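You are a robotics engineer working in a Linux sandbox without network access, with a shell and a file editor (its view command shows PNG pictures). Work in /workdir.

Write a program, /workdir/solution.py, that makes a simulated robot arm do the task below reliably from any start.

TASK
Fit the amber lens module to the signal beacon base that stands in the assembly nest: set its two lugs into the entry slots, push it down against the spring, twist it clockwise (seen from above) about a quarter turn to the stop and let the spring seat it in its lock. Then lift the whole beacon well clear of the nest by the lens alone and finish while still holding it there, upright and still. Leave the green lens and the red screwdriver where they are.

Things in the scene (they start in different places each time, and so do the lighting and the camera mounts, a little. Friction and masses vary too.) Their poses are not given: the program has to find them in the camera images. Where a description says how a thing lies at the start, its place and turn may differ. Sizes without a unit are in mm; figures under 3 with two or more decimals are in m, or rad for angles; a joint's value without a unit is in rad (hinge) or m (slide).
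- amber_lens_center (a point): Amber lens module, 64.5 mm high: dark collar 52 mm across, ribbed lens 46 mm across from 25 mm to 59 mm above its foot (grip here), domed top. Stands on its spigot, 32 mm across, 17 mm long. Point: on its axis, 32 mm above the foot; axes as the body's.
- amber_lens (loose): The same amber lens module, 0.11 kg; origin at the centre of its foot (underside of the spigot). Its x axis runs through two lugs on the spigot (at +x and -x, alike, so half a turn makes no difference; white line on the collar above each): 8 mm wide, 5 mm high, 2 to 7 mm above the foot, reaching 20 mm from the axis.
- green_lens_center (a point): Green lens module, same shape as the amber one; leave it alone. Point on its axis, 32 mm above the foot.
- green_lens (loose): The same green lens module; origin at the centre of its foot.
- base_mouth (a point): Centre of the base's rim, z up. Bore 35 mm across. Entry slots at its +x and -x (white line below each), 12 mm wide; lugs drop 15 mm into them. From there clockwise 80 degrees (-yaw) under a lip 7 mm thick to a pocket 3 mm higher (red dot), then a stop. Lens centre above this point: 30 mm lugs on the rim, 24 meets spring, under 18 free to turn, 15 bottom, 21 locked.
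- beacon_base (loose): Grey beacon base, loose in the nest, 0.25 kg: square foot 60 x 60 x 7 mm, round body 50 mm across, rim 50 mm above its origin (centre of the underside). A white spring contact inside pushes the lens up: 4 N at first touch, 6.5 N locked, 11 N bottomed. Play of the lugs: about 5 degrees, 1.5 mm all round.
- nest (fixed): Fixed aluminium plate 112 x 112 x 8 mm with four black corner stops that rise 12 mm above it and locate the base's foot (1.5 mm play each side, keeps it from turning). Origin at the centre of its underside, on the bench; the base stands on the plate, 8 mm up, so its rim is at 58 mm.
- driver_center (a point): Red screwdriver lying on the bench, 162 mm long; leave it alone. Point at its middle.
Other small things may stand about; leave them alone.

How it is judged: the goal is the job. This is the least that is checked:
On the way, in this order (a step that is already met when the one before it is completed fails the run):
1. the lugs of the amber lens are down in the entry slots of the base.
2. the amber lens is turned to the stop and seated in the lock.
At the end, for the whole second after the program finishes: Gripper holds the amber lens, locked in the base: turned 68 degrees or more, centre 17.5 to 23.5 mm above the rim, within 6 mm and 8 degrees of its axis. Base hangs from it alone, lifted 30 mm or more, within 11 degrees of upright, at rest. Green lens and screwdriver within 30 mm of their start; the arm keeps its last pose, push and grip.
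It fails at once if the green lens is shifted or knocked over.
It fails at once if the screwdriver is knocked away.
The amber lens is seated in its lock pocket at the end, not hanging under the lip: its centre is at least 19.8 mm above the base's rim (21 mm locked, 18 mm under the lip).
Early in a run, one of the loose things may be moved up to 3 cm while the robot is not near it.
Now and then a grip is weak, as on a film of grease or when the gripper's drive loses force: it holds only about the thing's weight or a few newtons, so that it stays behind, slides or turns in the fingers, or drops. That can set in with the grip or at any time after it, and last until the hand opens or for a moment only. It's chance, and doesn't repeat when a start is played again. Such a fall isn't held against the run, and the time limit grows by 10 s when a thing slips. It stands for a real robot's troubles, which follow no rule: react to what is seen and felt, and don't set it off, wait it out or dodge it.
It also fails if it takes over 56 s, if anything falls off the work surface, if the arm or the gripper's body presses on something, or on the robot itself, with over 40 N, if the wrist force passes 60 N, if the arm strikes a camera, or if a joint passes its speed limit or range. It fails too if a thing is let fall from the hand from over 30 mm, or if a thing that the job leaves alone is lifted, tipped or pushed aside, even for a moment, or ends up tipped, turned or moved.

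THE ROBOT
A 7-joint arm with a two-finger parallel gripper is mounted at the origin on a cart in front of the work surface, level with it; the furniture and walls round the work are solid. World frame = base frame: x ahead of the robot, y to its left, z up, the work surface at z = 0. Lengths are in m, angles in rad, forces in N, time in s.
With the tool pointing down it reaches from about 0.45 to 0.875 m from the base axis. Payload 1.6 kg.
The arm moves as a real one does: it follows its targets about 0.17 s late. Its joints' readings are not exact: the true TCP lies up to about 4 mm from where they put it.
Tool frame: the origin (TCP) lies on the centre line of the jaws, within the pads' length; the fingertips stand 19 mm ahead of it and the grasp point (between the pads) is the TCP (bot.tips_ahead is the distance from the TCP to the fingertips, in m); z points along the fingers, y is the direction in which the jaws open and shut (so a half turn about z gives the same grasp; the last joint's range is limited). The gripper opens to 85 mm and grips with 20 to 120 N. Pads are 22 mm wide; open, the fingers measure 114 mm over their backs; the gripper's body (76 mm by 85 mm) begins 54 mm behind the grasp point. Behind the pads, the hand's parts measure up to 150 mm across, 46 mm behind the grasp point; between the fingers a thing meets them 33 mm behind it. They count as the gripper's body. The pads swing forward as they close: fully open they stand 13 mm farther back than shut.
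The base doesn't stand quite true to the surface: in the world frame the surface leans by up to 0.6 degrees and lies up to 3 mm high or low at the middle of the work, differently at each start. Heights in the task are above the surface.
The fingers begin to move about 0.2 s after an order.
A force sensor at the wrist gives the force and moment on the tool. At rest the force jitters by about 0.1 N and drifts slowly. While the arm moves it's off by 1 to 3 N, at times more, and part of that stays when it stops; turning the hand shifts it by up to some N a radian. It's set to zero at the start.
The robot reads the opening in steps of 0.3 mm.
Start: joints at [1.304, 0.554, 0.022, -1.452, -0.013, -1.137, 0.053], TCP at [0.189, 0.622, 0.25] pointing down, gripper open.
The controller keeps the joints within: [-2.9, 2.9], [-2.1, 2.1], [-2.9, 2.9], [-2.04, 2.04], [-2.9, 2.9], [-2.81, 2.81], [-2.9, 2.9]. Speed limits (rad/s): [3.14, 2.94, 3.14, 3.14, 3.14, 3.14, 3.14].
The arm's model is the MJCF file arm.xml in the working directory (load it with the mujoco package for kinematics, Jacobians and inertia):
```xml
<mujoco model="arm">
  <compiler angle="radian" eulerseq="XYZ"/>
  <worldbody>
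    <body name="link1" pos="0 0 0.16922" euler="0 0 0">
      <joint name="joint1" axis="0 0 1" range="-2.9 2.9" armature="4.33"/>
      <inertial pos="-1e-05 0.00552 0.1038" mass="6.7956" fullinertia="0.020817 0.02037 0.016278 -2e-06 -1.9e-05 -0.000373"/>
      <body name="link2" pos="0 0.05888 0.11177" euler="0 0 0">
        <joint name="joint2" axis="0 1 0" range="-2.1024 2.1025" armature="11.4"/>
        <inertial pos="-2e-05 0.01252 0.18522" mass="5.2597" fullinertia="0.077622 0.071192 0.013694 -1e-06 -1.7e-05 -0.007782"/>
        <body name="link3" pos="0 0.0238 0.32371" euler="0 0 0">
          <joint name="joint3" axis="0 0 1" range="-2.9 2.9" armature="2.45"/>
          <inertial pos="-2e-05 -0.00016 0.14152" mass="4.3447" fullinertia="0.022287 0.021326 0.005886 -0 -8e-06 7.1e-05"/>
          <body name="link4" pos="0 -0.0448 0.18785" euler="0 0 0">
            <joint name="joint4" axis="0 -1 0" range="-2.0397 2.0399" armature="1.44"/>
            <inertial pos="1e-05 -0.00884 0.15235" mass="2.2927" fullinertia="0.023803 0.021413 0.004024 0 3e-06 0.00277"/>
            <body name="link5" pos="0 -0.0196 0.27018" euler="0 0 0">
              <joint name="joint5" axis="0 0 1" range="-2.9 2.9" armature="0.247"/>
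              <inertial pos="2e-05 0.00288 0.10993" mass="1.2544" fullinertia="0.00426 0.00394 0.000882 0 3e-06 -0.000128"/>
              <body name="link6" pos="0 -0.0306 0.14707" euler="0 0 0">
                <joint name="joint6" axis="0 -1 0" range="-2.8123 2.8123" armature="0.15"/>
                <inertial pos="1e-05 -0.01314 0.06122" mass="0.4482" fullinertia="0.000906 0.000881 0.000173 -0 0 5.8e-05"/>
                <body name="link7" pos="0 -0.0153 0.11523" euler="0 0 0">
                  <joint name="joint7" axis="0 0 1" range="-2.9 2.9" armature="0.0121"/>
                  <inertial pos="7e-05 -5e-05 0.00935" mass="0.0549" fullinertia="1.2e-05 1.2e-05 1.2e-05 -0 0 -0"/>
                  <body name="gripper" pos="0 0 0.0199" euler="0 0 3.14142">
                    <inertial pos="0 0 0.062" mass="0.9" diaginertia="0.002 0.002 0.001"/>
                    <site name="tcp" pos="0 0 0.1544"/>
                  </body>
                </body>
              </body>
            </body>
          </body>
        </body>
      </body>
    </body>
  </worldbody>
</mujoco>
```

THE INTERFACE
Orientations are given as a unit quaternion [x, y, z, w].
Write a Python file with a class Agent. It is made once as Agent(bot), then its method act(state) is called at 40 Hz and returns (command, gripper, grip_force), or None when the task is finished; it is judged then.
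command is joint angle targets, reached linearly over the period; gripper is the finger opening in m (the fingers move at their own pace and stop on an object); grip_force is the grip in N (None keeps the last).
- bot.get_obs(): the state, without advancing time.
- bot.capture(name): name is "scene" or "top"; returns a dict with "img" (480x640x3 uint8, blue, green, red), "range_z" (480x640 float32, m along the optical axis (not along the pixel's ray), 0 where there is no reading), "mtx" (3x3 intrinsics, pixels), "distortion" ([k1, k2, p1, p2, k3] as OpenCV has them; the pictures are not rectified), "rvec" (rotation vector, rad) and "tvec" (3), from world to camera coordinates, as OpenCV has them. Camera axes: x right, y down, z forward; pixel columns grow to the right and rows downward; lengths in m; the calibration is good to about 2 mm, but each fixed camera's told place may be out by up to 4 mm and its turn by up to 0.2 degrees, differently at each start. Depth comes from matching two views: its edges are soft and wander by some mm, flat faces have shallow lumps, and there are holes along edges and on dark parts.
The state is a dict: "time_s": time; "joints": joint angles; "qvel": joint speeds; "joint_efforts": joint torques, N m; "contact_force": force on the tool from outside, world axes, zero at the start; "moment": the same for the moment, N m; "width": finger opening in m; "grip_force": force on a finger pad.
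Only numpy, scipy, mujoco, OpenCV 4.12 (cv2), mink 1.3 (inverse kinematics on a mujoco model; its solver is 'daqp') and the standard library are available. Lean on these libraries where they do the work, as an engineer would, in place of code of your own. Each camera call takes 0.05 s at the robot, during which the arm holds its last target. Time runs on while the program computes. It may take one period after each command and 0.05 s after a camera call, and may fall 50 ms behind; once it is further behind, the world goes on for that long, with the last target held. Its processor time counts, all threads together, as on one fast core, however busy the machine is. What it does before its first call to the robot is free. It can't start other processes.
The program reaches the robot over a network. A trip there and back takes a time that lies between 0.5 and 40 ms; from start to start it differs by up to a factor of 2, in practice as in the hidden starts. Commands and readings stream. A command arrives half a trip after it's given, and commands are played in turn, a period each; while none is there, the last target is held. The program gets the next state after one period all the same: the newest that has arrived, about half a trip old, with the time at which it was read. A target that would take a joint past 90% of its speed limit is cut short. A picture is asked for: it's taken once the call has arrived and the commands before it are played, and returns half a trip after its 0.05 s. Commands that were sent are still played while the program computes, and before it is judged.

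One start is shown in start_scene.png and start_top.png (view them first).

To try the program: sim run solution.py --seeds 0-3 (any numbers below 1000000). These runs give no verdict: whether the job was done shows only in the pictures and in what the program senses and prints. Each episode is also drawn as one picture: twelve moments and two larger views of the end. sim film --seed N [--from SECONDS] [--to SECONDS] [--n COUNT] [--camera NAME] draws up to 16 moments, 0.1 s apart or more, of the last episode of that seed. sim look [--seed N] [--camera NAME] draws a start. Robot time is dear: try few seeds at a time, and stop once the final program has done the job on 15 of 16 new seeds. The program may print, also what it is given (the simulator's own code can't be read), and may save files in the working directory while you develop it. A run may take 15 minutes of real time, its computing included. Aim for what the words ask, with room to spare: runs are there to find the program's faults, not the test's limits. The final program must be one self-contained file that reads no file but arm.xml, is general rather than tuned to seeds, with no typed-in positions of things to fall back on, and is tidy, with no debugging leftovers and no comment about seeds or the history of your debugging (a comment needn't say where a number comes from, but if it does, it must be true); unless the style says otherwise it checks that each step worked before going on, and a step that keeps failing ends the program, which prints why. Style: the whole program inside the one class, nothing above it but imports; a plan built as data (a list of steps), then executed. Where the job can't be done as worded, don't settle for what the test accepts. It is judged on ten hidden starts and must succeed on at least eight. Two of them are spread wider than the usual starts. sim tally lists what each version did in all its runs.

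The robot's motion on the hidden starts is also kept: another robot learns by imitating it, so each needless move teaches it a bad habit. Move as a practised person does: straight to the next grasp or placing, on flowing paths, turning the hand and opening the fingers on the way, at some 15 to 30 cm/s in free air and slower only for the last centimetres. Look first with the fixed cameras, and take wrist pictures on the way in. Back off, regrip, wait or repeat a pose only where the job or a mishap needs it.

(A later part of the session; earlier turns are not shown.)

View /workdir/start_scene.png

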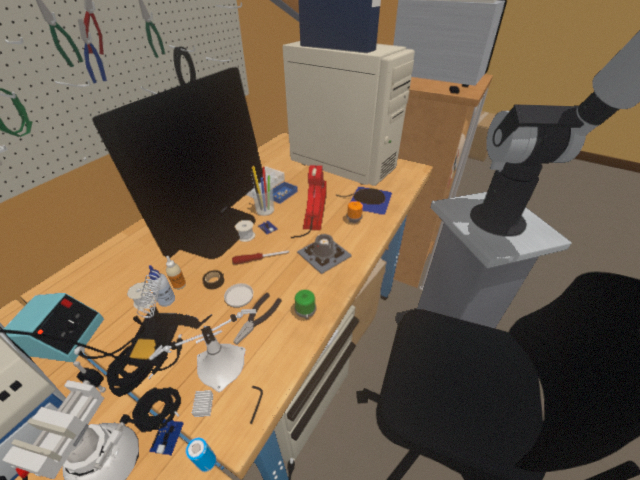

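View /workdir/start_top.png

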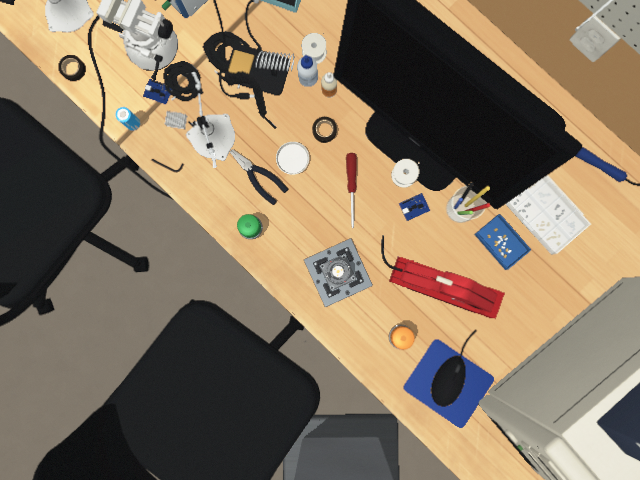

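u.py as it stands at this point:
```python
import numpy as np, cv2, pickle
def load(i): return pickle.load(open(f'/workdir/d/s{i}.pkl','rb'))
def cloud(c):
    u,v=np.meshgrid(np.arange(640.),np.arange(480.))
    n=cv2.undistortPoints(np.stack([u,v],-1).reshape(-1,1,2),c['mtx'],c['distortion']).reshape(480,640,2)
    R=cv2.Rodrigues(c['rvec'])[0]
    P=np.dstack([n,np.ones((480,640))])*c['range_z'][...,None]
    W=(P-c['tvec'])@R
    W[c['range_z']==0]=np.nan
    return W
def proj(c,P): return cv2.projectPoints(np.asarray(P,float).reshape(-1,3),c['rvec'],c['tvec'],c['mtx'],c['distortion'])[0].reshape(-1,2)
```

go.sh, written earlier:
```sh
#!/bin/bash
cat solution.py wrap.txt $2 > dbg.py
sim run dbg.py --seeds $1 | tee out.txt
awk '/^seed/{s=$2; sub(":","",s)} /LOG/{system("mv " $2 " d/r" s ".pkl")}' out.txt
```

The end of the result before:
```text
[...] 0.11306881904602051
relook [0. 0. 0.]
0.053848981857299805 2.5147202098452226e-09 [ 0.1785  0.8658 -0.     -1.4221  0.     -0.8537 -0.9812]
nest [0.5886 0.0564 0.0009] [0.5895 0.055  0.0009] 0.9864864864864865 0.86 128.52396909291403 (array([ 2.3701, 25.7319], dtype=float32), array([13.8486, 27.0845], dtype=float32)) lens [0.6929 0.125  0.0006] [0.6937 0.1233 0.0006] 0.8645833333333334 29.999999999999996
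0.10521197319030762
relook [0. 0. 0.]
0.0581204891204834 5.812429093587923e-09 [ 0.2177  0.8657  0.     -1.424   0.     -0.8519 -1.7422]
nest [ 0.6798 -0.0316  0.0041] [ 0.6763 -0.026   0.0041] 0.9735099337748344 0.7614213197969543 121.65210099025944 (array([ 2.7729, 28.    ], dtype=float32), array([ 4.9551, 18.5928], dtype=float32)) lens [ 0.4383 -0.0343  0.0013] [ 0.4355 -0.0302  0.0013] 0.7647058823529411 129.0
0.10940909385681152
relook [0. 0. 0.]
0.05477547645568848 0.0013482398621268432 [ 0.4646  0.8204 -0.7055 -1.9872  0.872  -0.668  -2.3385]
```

```bash
cd /workdir; ./go.sh 0-1; ls pics; python3 -c "import matplotlib; print(matplotlib.__version__)"
```

```text
seed 0: ran (21.27 s)
  peaks (forces smoothed over 0.04 s; joint_speed as a share of its limit): {'wrist_N': 23.12, 'joint_speed': 0.17}
  printed:
    nest [ 0.5907 -0.0133  0.006 ] [ 0.5837 -0.0114  0.006 ] 0.9933774834437086 0.7772020725388601 156.79619110767257 (array([ 0.9863, 36.5234], dtype=float32), array([ 0.    , 32.5254], dtype=float32)) lens [0.6234 0.1644 0.0068] [0.6166 0.1658 0.0068] 1.0 165.0
    relook [-0. -0. -0.]
    held [0.0034 0.0023 0.    ] 0.8064516129032258
    depth 0.024753899171275462 [-5.8558  2.0594 23.172 ]
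    turned 96.8046302673085
    LOG /workdir/d/run_1799214830_1231.pkl
seed 1: ran (21.75 s, 0.06 s of it while the program computed)
  peaks (forces smoothed over 0.04 s; joint_speed as a share of its limit): {'wrist_N': 20.34, 'joint_speed': 0.43}
  printed:
    nest [ 0.6926  0.0381 -0.003 ] [ 0.6977  0.0351 -0.003 ] 0.9833887043189369 0.8529411764705882 154.7077678466381 (array([ 1.5   , 33.4854], dtype=float32), array([ 0.    , 41.8657], dtype=float32)) lens [ 0.4709 -0.0357 -0.0018] [ 0.4768 -0.04   -0.0018] 0.9397590361445783 121.0
    relook [ 0.0232 -0.0102 -0.0002]
    held [-0.0055  0.0033  0.    ] 0.7216494845360825
    depth 0.024588132667154122 [-5.6441  2.5936 20.6828]
    turned 95.57588941267969
    LOG /workdir/d/run_1799214836_1232.pkl
seed 0 drawn, picture: /workdir/pics/film_10_0.png
seed 1 drawn, picture: /workdir/pics/film_10_1.png
2 run
film_10_0.png
film_10_1.png
look_1.png
look_2.png
look_3.png
Traceback (most recent call last):
  File "<string>", line 1, in <module>
    import matplotlib; print(matplotlib.__version__)
    ^^^^^^^^^^^^^^^^^
ModuleNotFoundError: No module named 'matplotlib'
```

```bash
cd /workdir; cat > pl.py <<'E'
import sys
from u import *
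def plot(seed,t0,t1):
    r=pickle.load(open(f'd/r{seed}.pkl','rb'));L=[l for l in r['log'] if t0<=l['time_s']<=t1]
    g=lambda k:np.array([l[k] for l in L]);t=g('time_s');P=g('pose');T=g('target')
    rows=[('F',g('contact_force')),('M',g('moment')),('z mm pose/target',np.c_[P[:,2],T[:,2]]*1e3),('pose-target xyz mm',(P-T)[:,:3]*1e3),('xy mm',(P[:,:2]-P[-1,:2])*1e3),('yaw',np.degrees(np.c_[P[:,3],T[:,3]])),('width,grip',np.c_[g('width')*1e3,g('grip_force')])]
    im=np.full((len(rows)*200,1600,3),255,'u1');X=(60+(t-t[0])/(t[-1]-t[0])*1530)
    for s in np.arange(np.ceil(t[0]),t[-1]):
        x=int(np.interp(s,t,X));cv2.line(im,(x,0),(x,len(im)),(225,)*3);cv2.putText(im,'%d'%s,(x,len(im)-3),0,.45,(0,0,0))
    for j in range(len(L)):
        if j==0 or L[j]['tag']!=L[j-1]['tag']: cv2.line(im,(int(X[j]),0),(int(X[j]),len(im)),(200,150,200));cv2.putText(im,L[j]['tag'],(int(X[j]),24),0,.45,(150,0,150))
    for i,(n,Y) in enumerate(rows):
        lo,hi=Y.min(),Y.max()+1e-9
        for v in np.linspace(lo,hi,5):
            y=int(i*200+185-(v-lo)/(hi-lo)*170);cv2.line(im,(60,y),(1600,y),(235,)*3);cv2.putText(im,'%.4g'%v,(0,y+4),0,.4,(0,0,0))
        cv2.putText(im,n,(70,i*200+12),0,.5,(0,0,0))
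        for k in range(Y.shape[1]): cv2.polylines(im,[np.c_[X,i*200+185-(Y[:,k]-lo)/(hi-lo)*170].astype('i4')],False,[(0,0,220),(0,150,0),(220,0,0)][k],1,cv2.LINE_AA)
    cv2.imwrite('a.png',im)
plot(sys.argv[1],float(sys.argv[2]),float(sys.argv[3]))
E
cat > pc.py <<'E'
import sys
from u import *
rows=[]
for s in sys.argv[1:]:
    r=pickle.load(open(f'd/r{s}.pkl','rb'));o=[]
    for c in r['pics']:
        if c['name']=='scene' and c['pose'] is not None and c['pose'][1]<.4:
            x,y=proj(c,c['pose'][:3]-[0,0,.02])[0].astype(int)
            im=cv2.resize(c['img'][y-36:y+36,x-30:x+30],None,fx=5,fy=5,interpolation=cv2.INTER_CUBIC);cv2.putText(im,'%s %s %.1f'%(s,c['tag'],c['t']),(0,15),0,.5,(255,255,255));o.append(im)
    o=(o+[o[0]*0]*6)[:6];rows.append(np.hstack(o))
cv2.imwrite('b.png',np.vstack(rows))
E
python3 pl.py 0 0 30; python3 pc.py 0 1
```

View /workdir/pics/film_10_1.png

View /workdir/a.png

View /workdir/b.png

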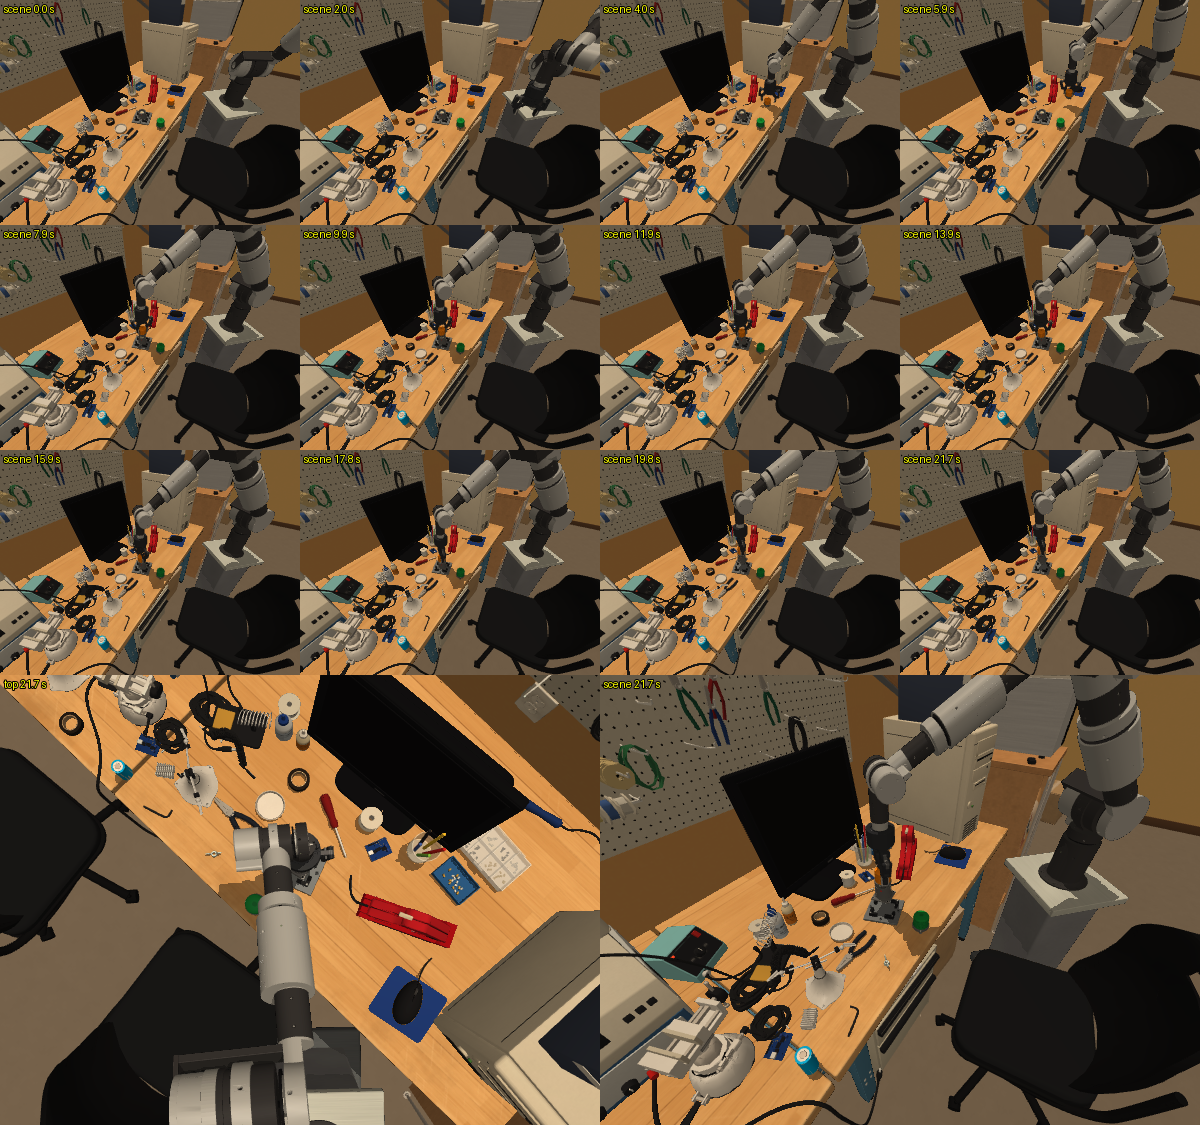

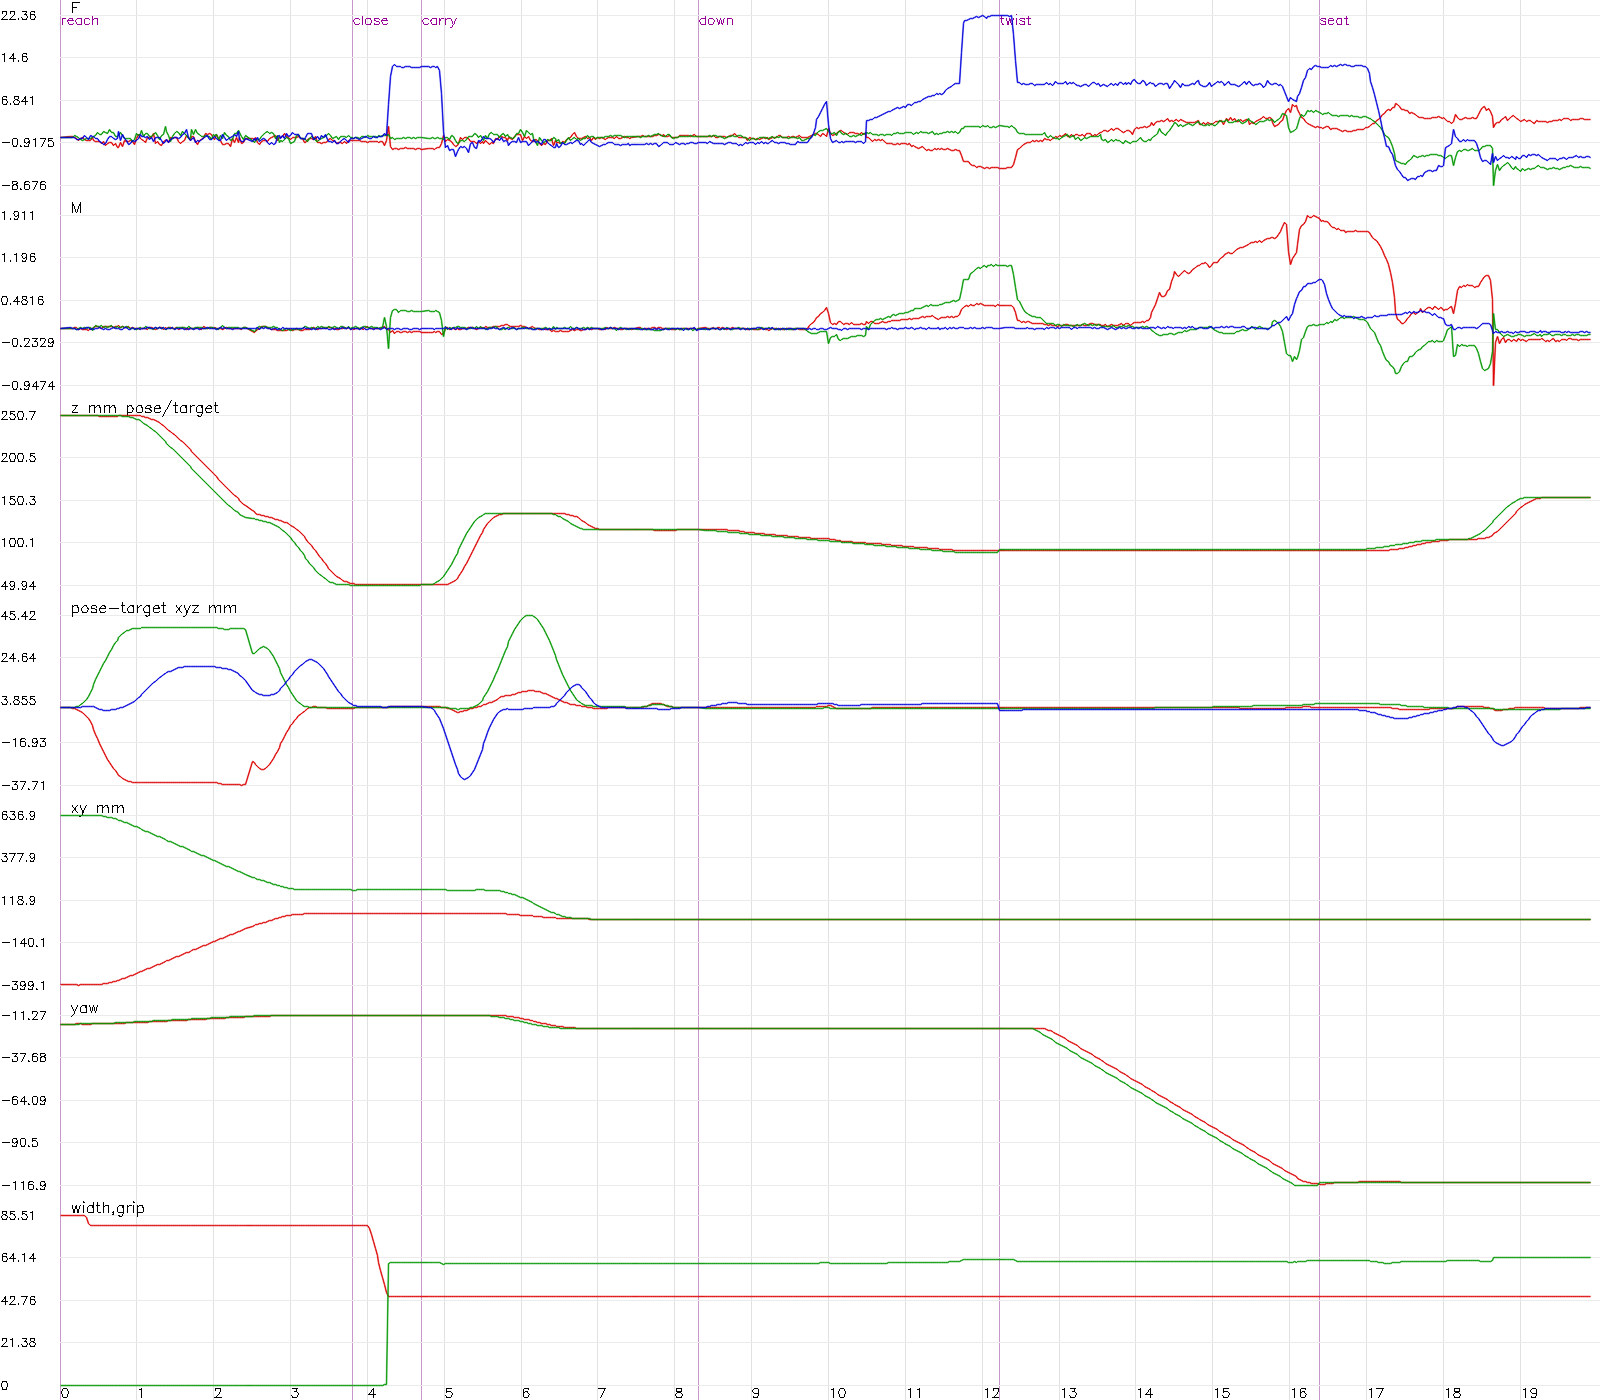

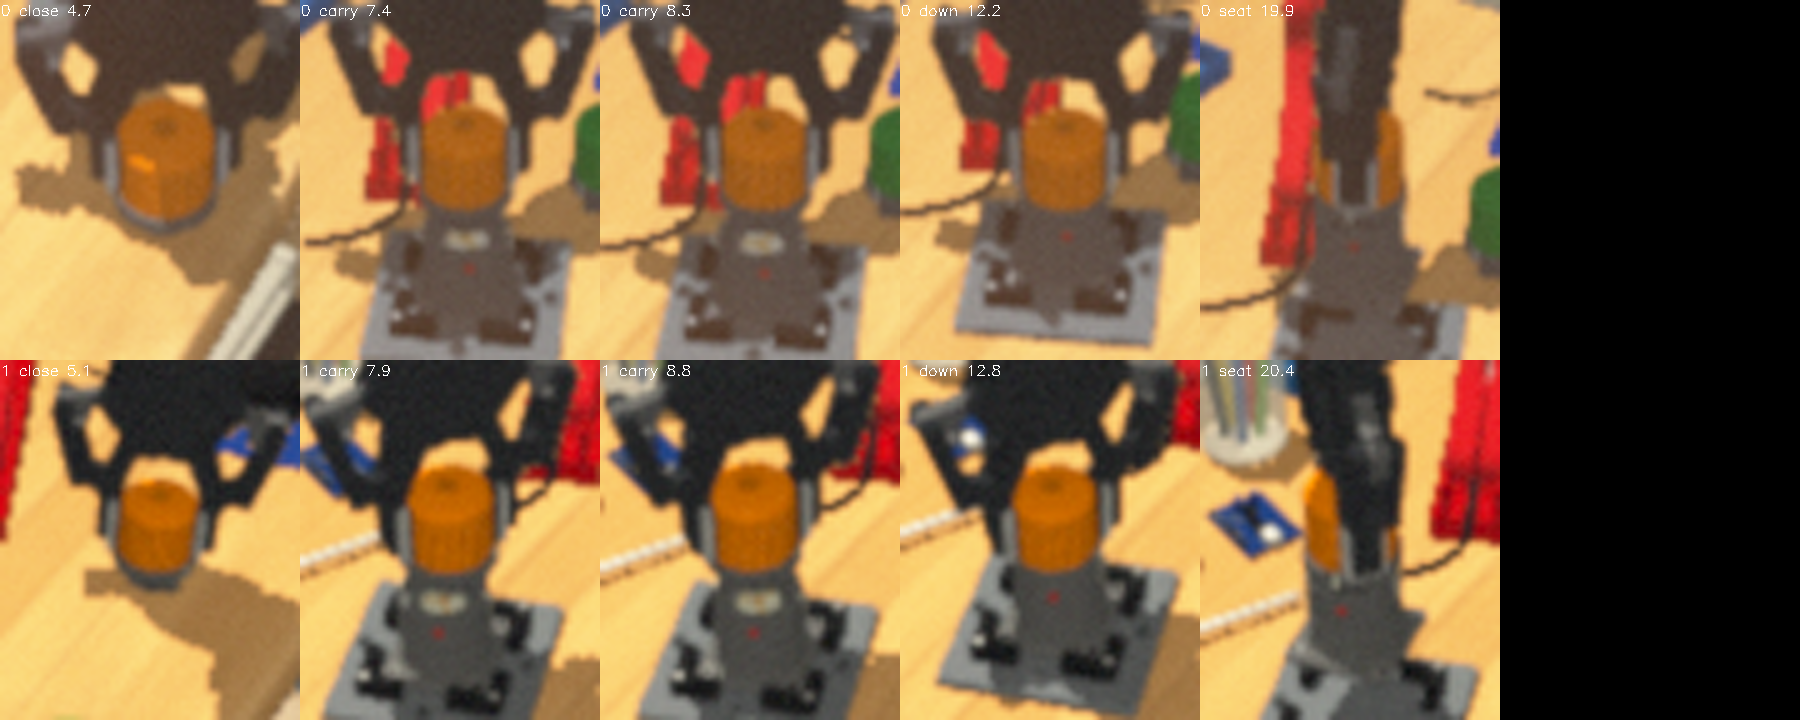

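```bash
cd /workdir; cat > tb.py <<'E'
import sys
from u import *
np.set_printoptions(precision=2,suppress=True,linewidth=200,floatmode='fixed',sign=' ')
r=pickle.load(open(f'd/r{sys.argv[1]}.pkl','rb'));L=[l for l in r['log'] if float(sys.argv[2])<=l['time_s']<=float(sys.argv[3])]
p0=L[0]['pose']*[1,1,0,0];s=[1e3,1e3,1e3,57.296]
for l in L[::int(sys.argv[4])]: print('%.2f %s'%(l['time_s'],l['tag']),(l['pose']-p0)*s,(l['target']-p0)*s,l['contact_force'],l['moment'],'%.1f %.0f'%(l['width']*1e3,l['grip_force']))
E
python3 tb.py 0 6.6 20 5; python3 pl.py 1 8 30
```

View /workdir/a.png

```text
6.62 carry [  0.00   0.00 133.03 -19.09] [ -2.19 -10.26 124.52 -19.49] [-0.23  0.05 -1.07] [-0.04 -0.00 -0.00] 44.6 61
6.74 carry [ -1.11  -7.39 129.16 -19.40] [ -2.27 -10.69 117.75 -19.51] [-0.25 -0.22 -0.63] [-0.02  0.00 -0.00] 44.6 61
6.87 carry [ -1.95  -9.54 121.78 -19.46] [ -2.27 -10.69 115.24 -19.51] [-0.10  0.39 -0.75] [-0.00  0.02 -0.01] 44.6 61
6.99 carry [ -2.50  -9.83 116.34 -19.45] [ -2.27 -10.69 115.17 -19.51] [ 0.06  0.08 -1.41] [-0.00  0.01 -0.00] 44.6 61
7.12 carry [ -2.34  -9.94 115.18 -19.45] [ -2.27 -10.69 115.17 -19.51] [-0.18  0.19 -1.14] [ 0.01  0.00  0.00] 44.6 61
7.24 carry [ -2.19 -10.11 115.15 -19.47] [ -2.27 -10.69 115.17 -19.51] [ 0.15  0.35 -1.31] [ 0.00 -0.03  0.00] 44.6 61
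7.37 carry [ -2.22 -10.27 115.12 -19.48] [ -2.27 -10.69 115.17 -19.51] [-0.03  0.26 -1.31] [ 0.01 -0.01 -0.00] 44.6 61
7.56 carry [ -2.24 -10.41 115.10 -19.50] [ -2.41 -10.79 115.17 -19.51] [ 0.26  0.05 -1.28] [ 0.02 -0.00 -0.01] 44.6 61
7.68 carry [ -2.32 -10.48 115.04 -19.50] [ -3.98 -11.82 115.17 -19.51] [ 0.09  0.18 -1.16] [ 0.00 -0.02 -0.01] 44.6 61
7.81 carry [ -3.39 -11.05 114.44 -19.49] [ -5.55 -12.85 115.17 -19.51] [ 0.54  0.38 -1.50] [ 0.01 -0.03 -0.01] 44.6 61
7.93 carry [ -5.05 -12.27 114.52 -19.51] [ -5.70 -12.95 115.17 -19.51] [ 0.34  0.53 -1.26] [ 0.00 -0.00 -0.01] 44.6 61
8.06 carry [ -5.57 -12.93 115.07 -19.53] [ -5.70 -12.95 115.17 -19.51] [ 0.33  0.22 -1.25] [-0.02 -0.01  0.00] 44.6 61
8.18 carry [ -5.65 -12.98 115.16 -19.53] [ -5.70 -12.95 115.17 -19.51] [ 0.32  0.18 -1.08] [ 0.00 -0.01 -0.01] 44.6 61
8.31 down [ -5.70 -12.99 115.13 -19.52] [ -5.70 -12.95 114.97 -19.51] [ 0.14  0.16 -0.97] [ 0.01  0.00 -0.01] 44.6 61
8.50 down [ -5.70 -13.06 115.11 -19.51] [ -5.70 -12.95 113.97 -19.51] [ 0.30  0.32 -1.05] [ 0.02  0.00 -0.00] 44.6 61
8.62 down [ -5.53 -13.06 114.99 -19.51] [ -5.70 -12.95 112.97 -19.51] [ 0.18 -0.05 -1.17] [ 0.01 -0.00  0.00] 44.6 61
8.75 down [ -5.38 -13.05 114.54 -19.51] [ -5.70 -12.95 111.97 -19.51] [ 0.28  0.29 -1.08] [ 0.01 -0.01 -0.00] 44.6 61
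8.88 down [ -5.52 -13.06 113.14 -19.51] [ -5.70 -12.95 110.97 -19.51] [-0.01  0.13 -1.45] [ 0.01 -0.00 -0.00] 44.6 61
9.00 down [ -5.65 -13.06 111.72 -19.51] [ -5.70 -12.95 109.97 -19.51] [-0.17 -0.23 -0.86] [ 0.00 -0.01  0.01] 44.6 61
9.12 down [ -5.69 -13.06 110.58 -19.51] [ -5.70 -12.95 108.97 -19.51] [-0.17 -0.05 -0.82] [ 0.00  0.02 -0.00] 44.6 61
9.25 down [ -5.69 -13.06 109.55 -19.51] [ -5.70 -12.95 107.97 -19.51] [-0.15 -0.04 -0.80] [-0.01  0.00  0.01] 44.6 61
9.38 down [ -5.69 -13.06 108.54 -19.51] [ -5.70 -12.95 106.97 -19.51] [ 0.28  0.17 -0.95] [ 0.00 -0.02 -0.01] 44.6 61
9.50 down [ -5.69 -13.06 107.53 -19.51] [ -5.70 -12.95 105.97 -19.51] [-0.03 -0.00 -1.35] [-0.00 -0.01  0.00] 44.6 61
9.62 down [ -5.70 -13.06 106.52 -19.51] [ -5.70 -12.95 104.97 -19.51] [ 0.34  0.01 -0.86] [-0.01  0.00 -0.00] 44.6 61
9.75 down [ -5.59 -13.05 105.56 -19.51] [ -5.70 -12.95 103.97 -19.51] [ 0.21 -0.22 -0.37] [ 0.05 -0.07  0.01] 44.6 61
9.88 down [ -5.17 -13.02 104.91 -19.51] [ -5.70 -12.95 102.97 -19.51] [ 0.46  1.01  3.79] [ 0.21 -0.06 -0.02] 44.6 61
10.00 down [ -4.72 -12.99 104.34 -19.50] [ -5.70 -12.95 101.97 -19.51] [ 1.57  1.10  2.38] [ 0.25 -0.26 -0.00] 44.6 61
10.12 down [ -5.93 -13.05 102.37 -19.51] [ -5.70 -12.95 100.97 -19.51] [ 1.13  1.12 -0.96] [ 0.12 -0.18 -0.02] 44.6 61
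10.25 down [ -5.87 -13.05 101.20 -19.51] [ -5.70 -12.95  99.97 -19.51] [ 0.62  0.49 -0.69] [ 0.08 -0.16 -0.01] 44.6 61
10.38 down [ -5.84 -13.05 100.35 -19.51] [ -5.70 -12.95  98.97 -19.51] [ 0.80  0.31 -0.71] [ 0.08 -0.11  0.01] 44.6 61
10.50 down [ -5.80 -13.05  99.48 -19.51] [ -5.70 -12.95  97.97 -19.51] [ 0.00  0.87  3.04] [ 0.12  0.03  0.00] 44.6 61
10.62 down [ -5.72 -13.06  98.85 -19.51] [ -5.70 -12.95  96.97 -19.51] [-0.60  0.47  3.61] [ 0.09  0.15  0.00] 44.6 61
10.75 down [ -5.72 -13.06  97.82 -19.51] [ -5.70 -12.95  95.97 -19.51] [-1.10  0.55  4.51] [ 0.10  0.20 -0.01] 44.6 61
10.88 down [ -5.72 -13.05  96.74 -19.51] [ -5.70 -12.95  94.97 -19.51] [-1.26  0.75  5.38] [ 0.14  0.22  0.01] 44.6 61
11.00 down [ -5.71 -13.05  95.73 -19.51] [ -5.70 -12.95  93.97 -19.51] [-1.01  0.92  5.46] [ 0.16  0.27  0.02] 44.6 62
11.12 down [ -5.71 -13.05  94.81 -19.51] [ -5.70 -12.95  92.97 -19.51] [-1.68  0.68  6.39] [ 0.17  0.34 -0.02] 44.6 62
11.25 down [ -5.70 -13.05  93.89 -19.51] [ -5.70 -12.95  91.97 -19.51] [-1.93  0.87  7.06] [ 0.20  0.37  0.00] 44.6 62
11.38 down [ -5.69 -13.05  92.97 -19.50] [ -5.70 -12.95  90.97 -19.51] [-2.07  0.59  7.63] [ 0.19  0.38 -0.01] 44.6 62
11.50 down [ -5.64 -13.05  92.06 -19.51] [ -5.70 -12.95  89.97 -19.51] [-2.23  0.91  8.09] [ 0.18  0.43  0.01] 44.6 62
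11.62 down [ -5.64 -13.05  91.13 -19.50] [ -5.70 -12.95  88.97 -19.51] [-2.43  0.99  9.67] [ 0.19  0.47  0.01] 44.6 62
11.75 down [ -5.61 -13.04  90.38 -19.50] [ -5.70 -12.95  88.37 -19.51] [-4.31  1.65 20.72] [ 0.35  0.83  0.02] 44.6 63
11.88 down [ -5.61 -13.05  90.37 -19.50] [ -5.70 -12.95  88.37 -19.51] [-5.10  1.92 21.73] [ 0.39  0.95 -0.00] 44.6 63
12.00 down [ -5.61 -13.05  90.37 -19.50] [ -5.70 -12.95  88.37 -19.51] [-5.47  2.10 22.24] [ 0.41  1.05  0.01] 44.6 63
12.12 down [ -5.59 -13.05  90.37 -19.50] [ -5.70 -12.95  88.37 -19.51] [-5.47  1.88 22.27] [ 0.39  1.07  0.02] 44.6 63
12.31 twist [ -5.59 -13.05  90.37 -19.50] [ -5.70 -12.95  91.57 -19.51] [-5.65  1.99 22.29] [ 0.39  1.06  0.01] 44.6 63
12.43 twist [ -5.59 -13.05  90.43 -19.50] [ -5.70 -12.95  91.57 -19.51] [-3.64  1.58 14.10] [ 0.27  0.70 -0.00] 44.6 63
12.56 twist [ -5.57 -13.07  90.58 -19.51] [ -5.70 -12.95  91.57 -19.51] [-1.17  0.60  9.74] [ 0.11  0.26  0.00] 44.6 62
12.68 twist [ -5.58 -13.07  90.71 -19.51] [ -5.70 -12.95  91.57 -20.22] [-0.68  0.52  9.56] [ 0.09  0.21 -0.01] 44.6 62
12.81 twist [ -5.58 -13.07  90.75 -19.88] [ -5.70 -12.95  91.57 -23.80] [-0.24  0.85  9.60] [ 0.08  0.13 -0.01] 44.6 62
12.93 twist [ -5.56 -13.08  90.76 -22.21] [ -5.70 -12.95  91.57 -27.39] [-0.20 -0.01  9.69] [ 0.05  0.08  0.02] 44.6 62
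13.06 twist [ -5.55 -13.08  90.77 -25.47] [ -5.70 -12.95  91.57 -30.97] [ 0.37  0.22  9.93] [ 0.06  0.07  0.02] 44.6 62
13.18 twist [ -5.55 -13.07  90.77 -28.97] [ -5.70 -12.95  91.57 -34.55] [ 0.24  0.30  9.97] [ 0.05  0.04  0.02] 44.6 62
13.31 twist [ -5.55 -13.07  90.77 -32.53] [ -5.70 -12.95  91.57 -38.13] [ 0.52 -0.30  9.50] [ 0.06  0.08  0.02] 44.6 62
13.43 twist [ -5.56 -13.07  90.77 -36.11] [ -5.70 -12.95  91.57 -41.71] [  0.24   0.26  10.09] [ 0.08  0.06  0.01] 44.6 62
13.56 twist [ -5.56 -13.08  90.77 -39.69] [ -5.70 -12.95  91.57 -45.29] [ 0.89 -0.37  9.55] [ 0.06  0.03  0.01] 44.6 62
13.68 twist [ -5.56 -13.07  90.77 -43.27] [ -5.70 -12.95  91.57 -48.87] [ 1.63 -0.42  9.77] [ 0.07  0.04  0.02] 44.6 62
13.81 twist [ -5.55 -13.07  90.77 -46.85] [ -5.70 -12.95  91.57 -52.45] [ 1.05 -0.87 10.05] [ 0.08  0.04  0.01] 44.6 62
13.93 twist [ -5.55 -13.07  90.77 -50.43] [ -5.70 -12.95  91.57 -56.03] [ 1.13 -1.06  9.76] [ 0.06  0.04  0.01] 44.6 62
14.06 twist [ -5.55 -13.07  90.77 -54.01] [ -5.70 -12.95  91.57 -59.61] [ 1.76 -0.06  9.89] [ 0.11  0.02  0.02] 44.6 62
14.18 twist [ -5.55 -13.05  90.77 -57.59] [ -5.70 -12.95  91.57 -63.20] [ 2.19 -0.50 10.10] [ 0.20  0.00  0.01] 44.6 62
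14.31 twist [ -5.51 -12.97  90.77 -61.16] [ -5.68 -12.95  91.57 -66.78] [ 2.84  1.58  9.92] [ 0.61 -0.12  0.01] 44.6 62
14.43 twist [ -5.52 -12.95  90.77 -64.74] [ -5.64 -12.95  91.57 -70.36] [ 3.00  1.25  8.98] [ 0.66 -0.07  0.02] 44.6 62
14.56 twist [ -5.51 -12.82  90.76 -68.31] [ -5.61 -12.94  91.57 -73.94] [ 2.92  1.97  9.61] [ 0.88 -0.06  0.02] 44.6 62
14.68 twist [ -5.52 -12.69  90.74 -71.90] [ -5.58 -12.93  91.57 -77.52] [ 2.75  2.53  9.58] [ 0.93 -0.02  0.03] 44.6 62
14.81 twist [ -5.54 -12.62  90.73 -75.49] [ -5.55 -12.92  91.57 -81.10] [  3.07   2.88  10.42] [ 1.06  0.02 -0.00] 44.6 62
14.93 twist [ -5.55 -12.55  90.72 -79.07] [ -5.54 -12.91  91.57 -84.68] [ 2.82  2.32  9.50] [ 1.07  0.02  0.00] 44.6 62
15.06 twist [ -5.51 -12.41  90.71 -82.64] [ -5.52 -12.91  91.57 -88.26] [  2.93   2.60  10.19] [ 1.12 -0.05  0.02] 44.6 62
15.18 twist [ -5.48 -12.25  90.69 -86.21] [ -5.49 -12.87  91.57 -91.84] [ 3.37  3.31  9.88] [ 1.26 -0.09  0.04] 44.6 62
15.31 twist [ -5.49 -12.08  90.67 -89.80] [ -5.44 -12.85  91.57 -95.42] [ 2.99  2.84  9.52] [ 1.33 -0.05  0.02] 44.6 62
15.43 twist [ -5.50 -11.95  90.65 -93.39] [ -5.41 -12.83  91.57 -99.01] [ 3.25  2.88  9.60] [ 1.40 -0.03  0.01] 44.6 62
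15.56 twist [ -5.46 -11.86  90.67 -96.97] [  -5.39  -12.80   91.57 -102.59] [ 2.95  2.32  9.69] [ 1.46 -0.01  0.01] 44.6 62
15.68 twist [  -5.43  -11.79   90.69 -100.56] [  -5.34  -12.77   91.57 -106.17] [ 3.53  3.15  9.54] [ 1.50  0.01  0.00] 44.6 62
15.81 twist [  -5.50  -11.72   90.69 -104.12] [  -5.30  -12.73   91.57 -109.75] [ 2.05  2.81  9.85] [ 1.52  0.14  0.05] 44.6 62
15.93 twist [  -5.38  -11.53   90.72 -107.66] [  -5.27  -12.68   91.57 -113.33] [ 4.15  4.17  8.41] [ 1.78 -0.24  0.17] 44.6 62
16.06 twist [  -4.85  -11.46   90.89 -111.19] [  -5.15  -12.66   91.57 -116.91] [ 5.65  1.20  6.79] [ 1.22 -0.48  0.40] 44.6 62
16.18 twist [  -4.72  -11.17   90.94 -114.48] [  -5.15  -12.66   91.57 -116.91] [  3.55   3.88  10.42] [ 1.75 -0.15  0.70] 44.6 62
16.31 twist [  -4.76  -10.77   90.93 -116.01] [  -5.15  -12.66   91.57 -116.91] [  2.02   4.62  12.95] [ 1.91  0.07  0.77] 44.6 62
16.43 seat [  -4.79  -10.67   90.92 -116.41] [  -5.15  -12.66   91.57 -115.16] [  1.73   4.21  12.71] [ 1.81  0.08  0.82] 44.6 63
16.56 seat [  -4.88  -10.70   90.92 -115.70] [  -5.15  -12.66   91.57 -115.16] [  1.57   3.96  12.93] [ 1.70  0.10  0.33] 44.6 63
16.68 seat [  -4.96  -10.72   90.92 -115.21] [  -5.15  -12.66   91.58 -115.16] [  1.08   4.00  13.08] [ 1.64  0.18  0.21] 44.6 63
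16.81 seat [  -4.97  -10.72   90.92 -115.07] [  -5.15  -12.66   91.67 -115.16] [  1.07   4.02  13.02] [ 1.62  0.18  0.20] 44.6 63
16.93 seat [  -4.99  -10.72   90.92 -115.04] [  -5.15  -12.66   92.09 -115.16] [  1.54   3.72  13.06] [ 1.64  0.15  0.20] 44.6 63
17.06 seat [  -5.00  -10.73   90.95 -115.03] [  -5.15  -12.66   92.97 -115.16] [  2.25   3.43  10.31] [ 1.59  0.00  0.19] 44.6 62
17.18 seat [  -5.03  -10.77   91.07 -115.03] [  -5.15  -12.66   94.34 -115.16] [ 3.63  1.81  3.35] [ 1.38 -0.29  0.22] 44.6 62
17.31 seat [  -5.17  -10.84   91.38 -115.02] [  -5.15  -12.66   96.08 -115.16] [ 4.95 -0.72 -2.56] [ 0.95 -0.61  0.23] 44.6 61
17.43 seat [  -5.74  -11.16   92.53 -115.04] [  -5.15  -12.66   97.95 -115.16] [ 5.60 -4.65 -6.20] [ 0.14 -0.71  0.24] 44.6 62
17.56 seat [  -6.17  -11.88   95.05 -115.10] [  -5.15  -12.66   99.80 -115.16] [ 4.35 -4.16 -7.71] [ 0.20 -0.47  0.28] 44.6 62
17.68 seat [  -5.93  -12.15   97.81 -115.12] [  -5.15  -12.66  101.41 -115.16] [ 3.61 -3.51 -7.06] [ 0.28 -0.35  0.29] 44.6 62
17.81 seat [  -5.73  -12.37  100.08 -115.15] [  -5.15  -12.66  102.59 -115.16] [ 3.55 -3.26 -6.12] [ 0.35 -0.22  0.27] 44.6 62
17.93 seat [  -5.48  -12.52  101.78 -115.17] [  -5.15  -12.66  103.28 -115.16] [ 3.74 -3.31 -5.18] [ 0.32 -0.22  0.18] 44.6 62
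18.06 seat [  -5.29  -12.72  103.01 -115.21] [  -5.15  -12.66  103.55 -115.16] [ 2.84 -3.56 -1.68] [ 0.31 -0.02  0.05] 44.6 62
18.18 seat [  -4.70  -12.91  104.10 -115.22] [  -5.15  -12.66  103.57 -115.16] [ 3.69 -2.64 -0.24] [ 0.63 -0.27  0.02] 44.6 63
18.31 seat [  -4.62  -12.91  104.21 -115.22] [  -5.15  -12.66  104.26 -115.16] [ 3.37 -2.42 -0.34] [ 0.74 -0.29  0.02] 44.6 63
18.43 seat [  -4.62  -12.91  104.24 -115.21] [  -5.15  -12.66  108.26 -115.16] [ 3.44 -2.38 -1.14] [ 0.70 -0.33  0.00] 44.6 63
18.56 seat [  -4.98  -12.88  105.74 -115.18] [  -5.15  -12.66  116.76 -115.16] [ 4.95 -1.48 -4.17] [ 0.89 -0.68  0.09] 44.6 62
18.68 seat [  -6.34  -13.41  111.80 -115.19] [  -5.15  -12.66  128.57 -115.16] [ 2.56 -6.05 -3.41] [-0.23 -0.01 -0.06] 44.6 64
18.81 seat [  -5.89  -13.40  122.30 -115.19] [  -5.15  -12.66  140.39 -115.16] [ 3.79 -4.98 -3.57] [-0.24 -0.11 -0.07] 44.6 64
18.93 seat [  -5.21  -13.37  134.66 -115.19] [  -5.15  -12.66  148.89 -115.16] [ 3.57 -5.29 -4.05] [-0.20 -0.11 -0.05] 44.6 64
19.06 seat [  -4.95  -13.36  144.93 -115.19] [  -5.15  -12.66  152.89 -115.16] [ 3.29 -5.97 -3.24] [-0.20 -0.13 -0.05] 44.6 64
19.18 seat [  -4.98  -13.36  150.96 -115.19] [  -5.15  -12.66  153.57 -115.16] [ 2.57 -5.57 -3.11] [-0.18 -0.09 -0.05] 44.6 64
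19.31 seat [  -5.18  -13.36  152.96 -115.19] [  -5.15  -12.66  153.57 -115.16] [ 2.99 -5.57 -3.77] [-0.18 -0.10 -0.05] 44.6 64
19.43 seat [  -5.37  -13.27  153.13 -115.21] [  -5.15  -12.66  153.57 -115.16] [ 3.03 -5.43 -3.79] [-0.17 -0.11 -0.05] 44.6 64
19.56 seat [  -5.34  -13.08  153.16 -115.19] [  -5.15  -12.66  153.57 -115.16] [ 3.47 -5.57 -3.70] [-0.19 -0.10 -0.06] 44.6 64
19.68 seat [  -5.26  -12.92  153.29 -115.17] [  -5.15  -12.66  153.57 -115.16] [ 3.26 -5.35 -3.68] [-0.18 -0.10 -0.06] 44.6 64
19.81 seat [  -5.20  -12.82  153.49 -115.19] [  -5.15  -12.66  153.57 -115.16] [ 3.53 -5.41 -3.67] [-0.17 -0.11 -0.05] 44.6 64
```

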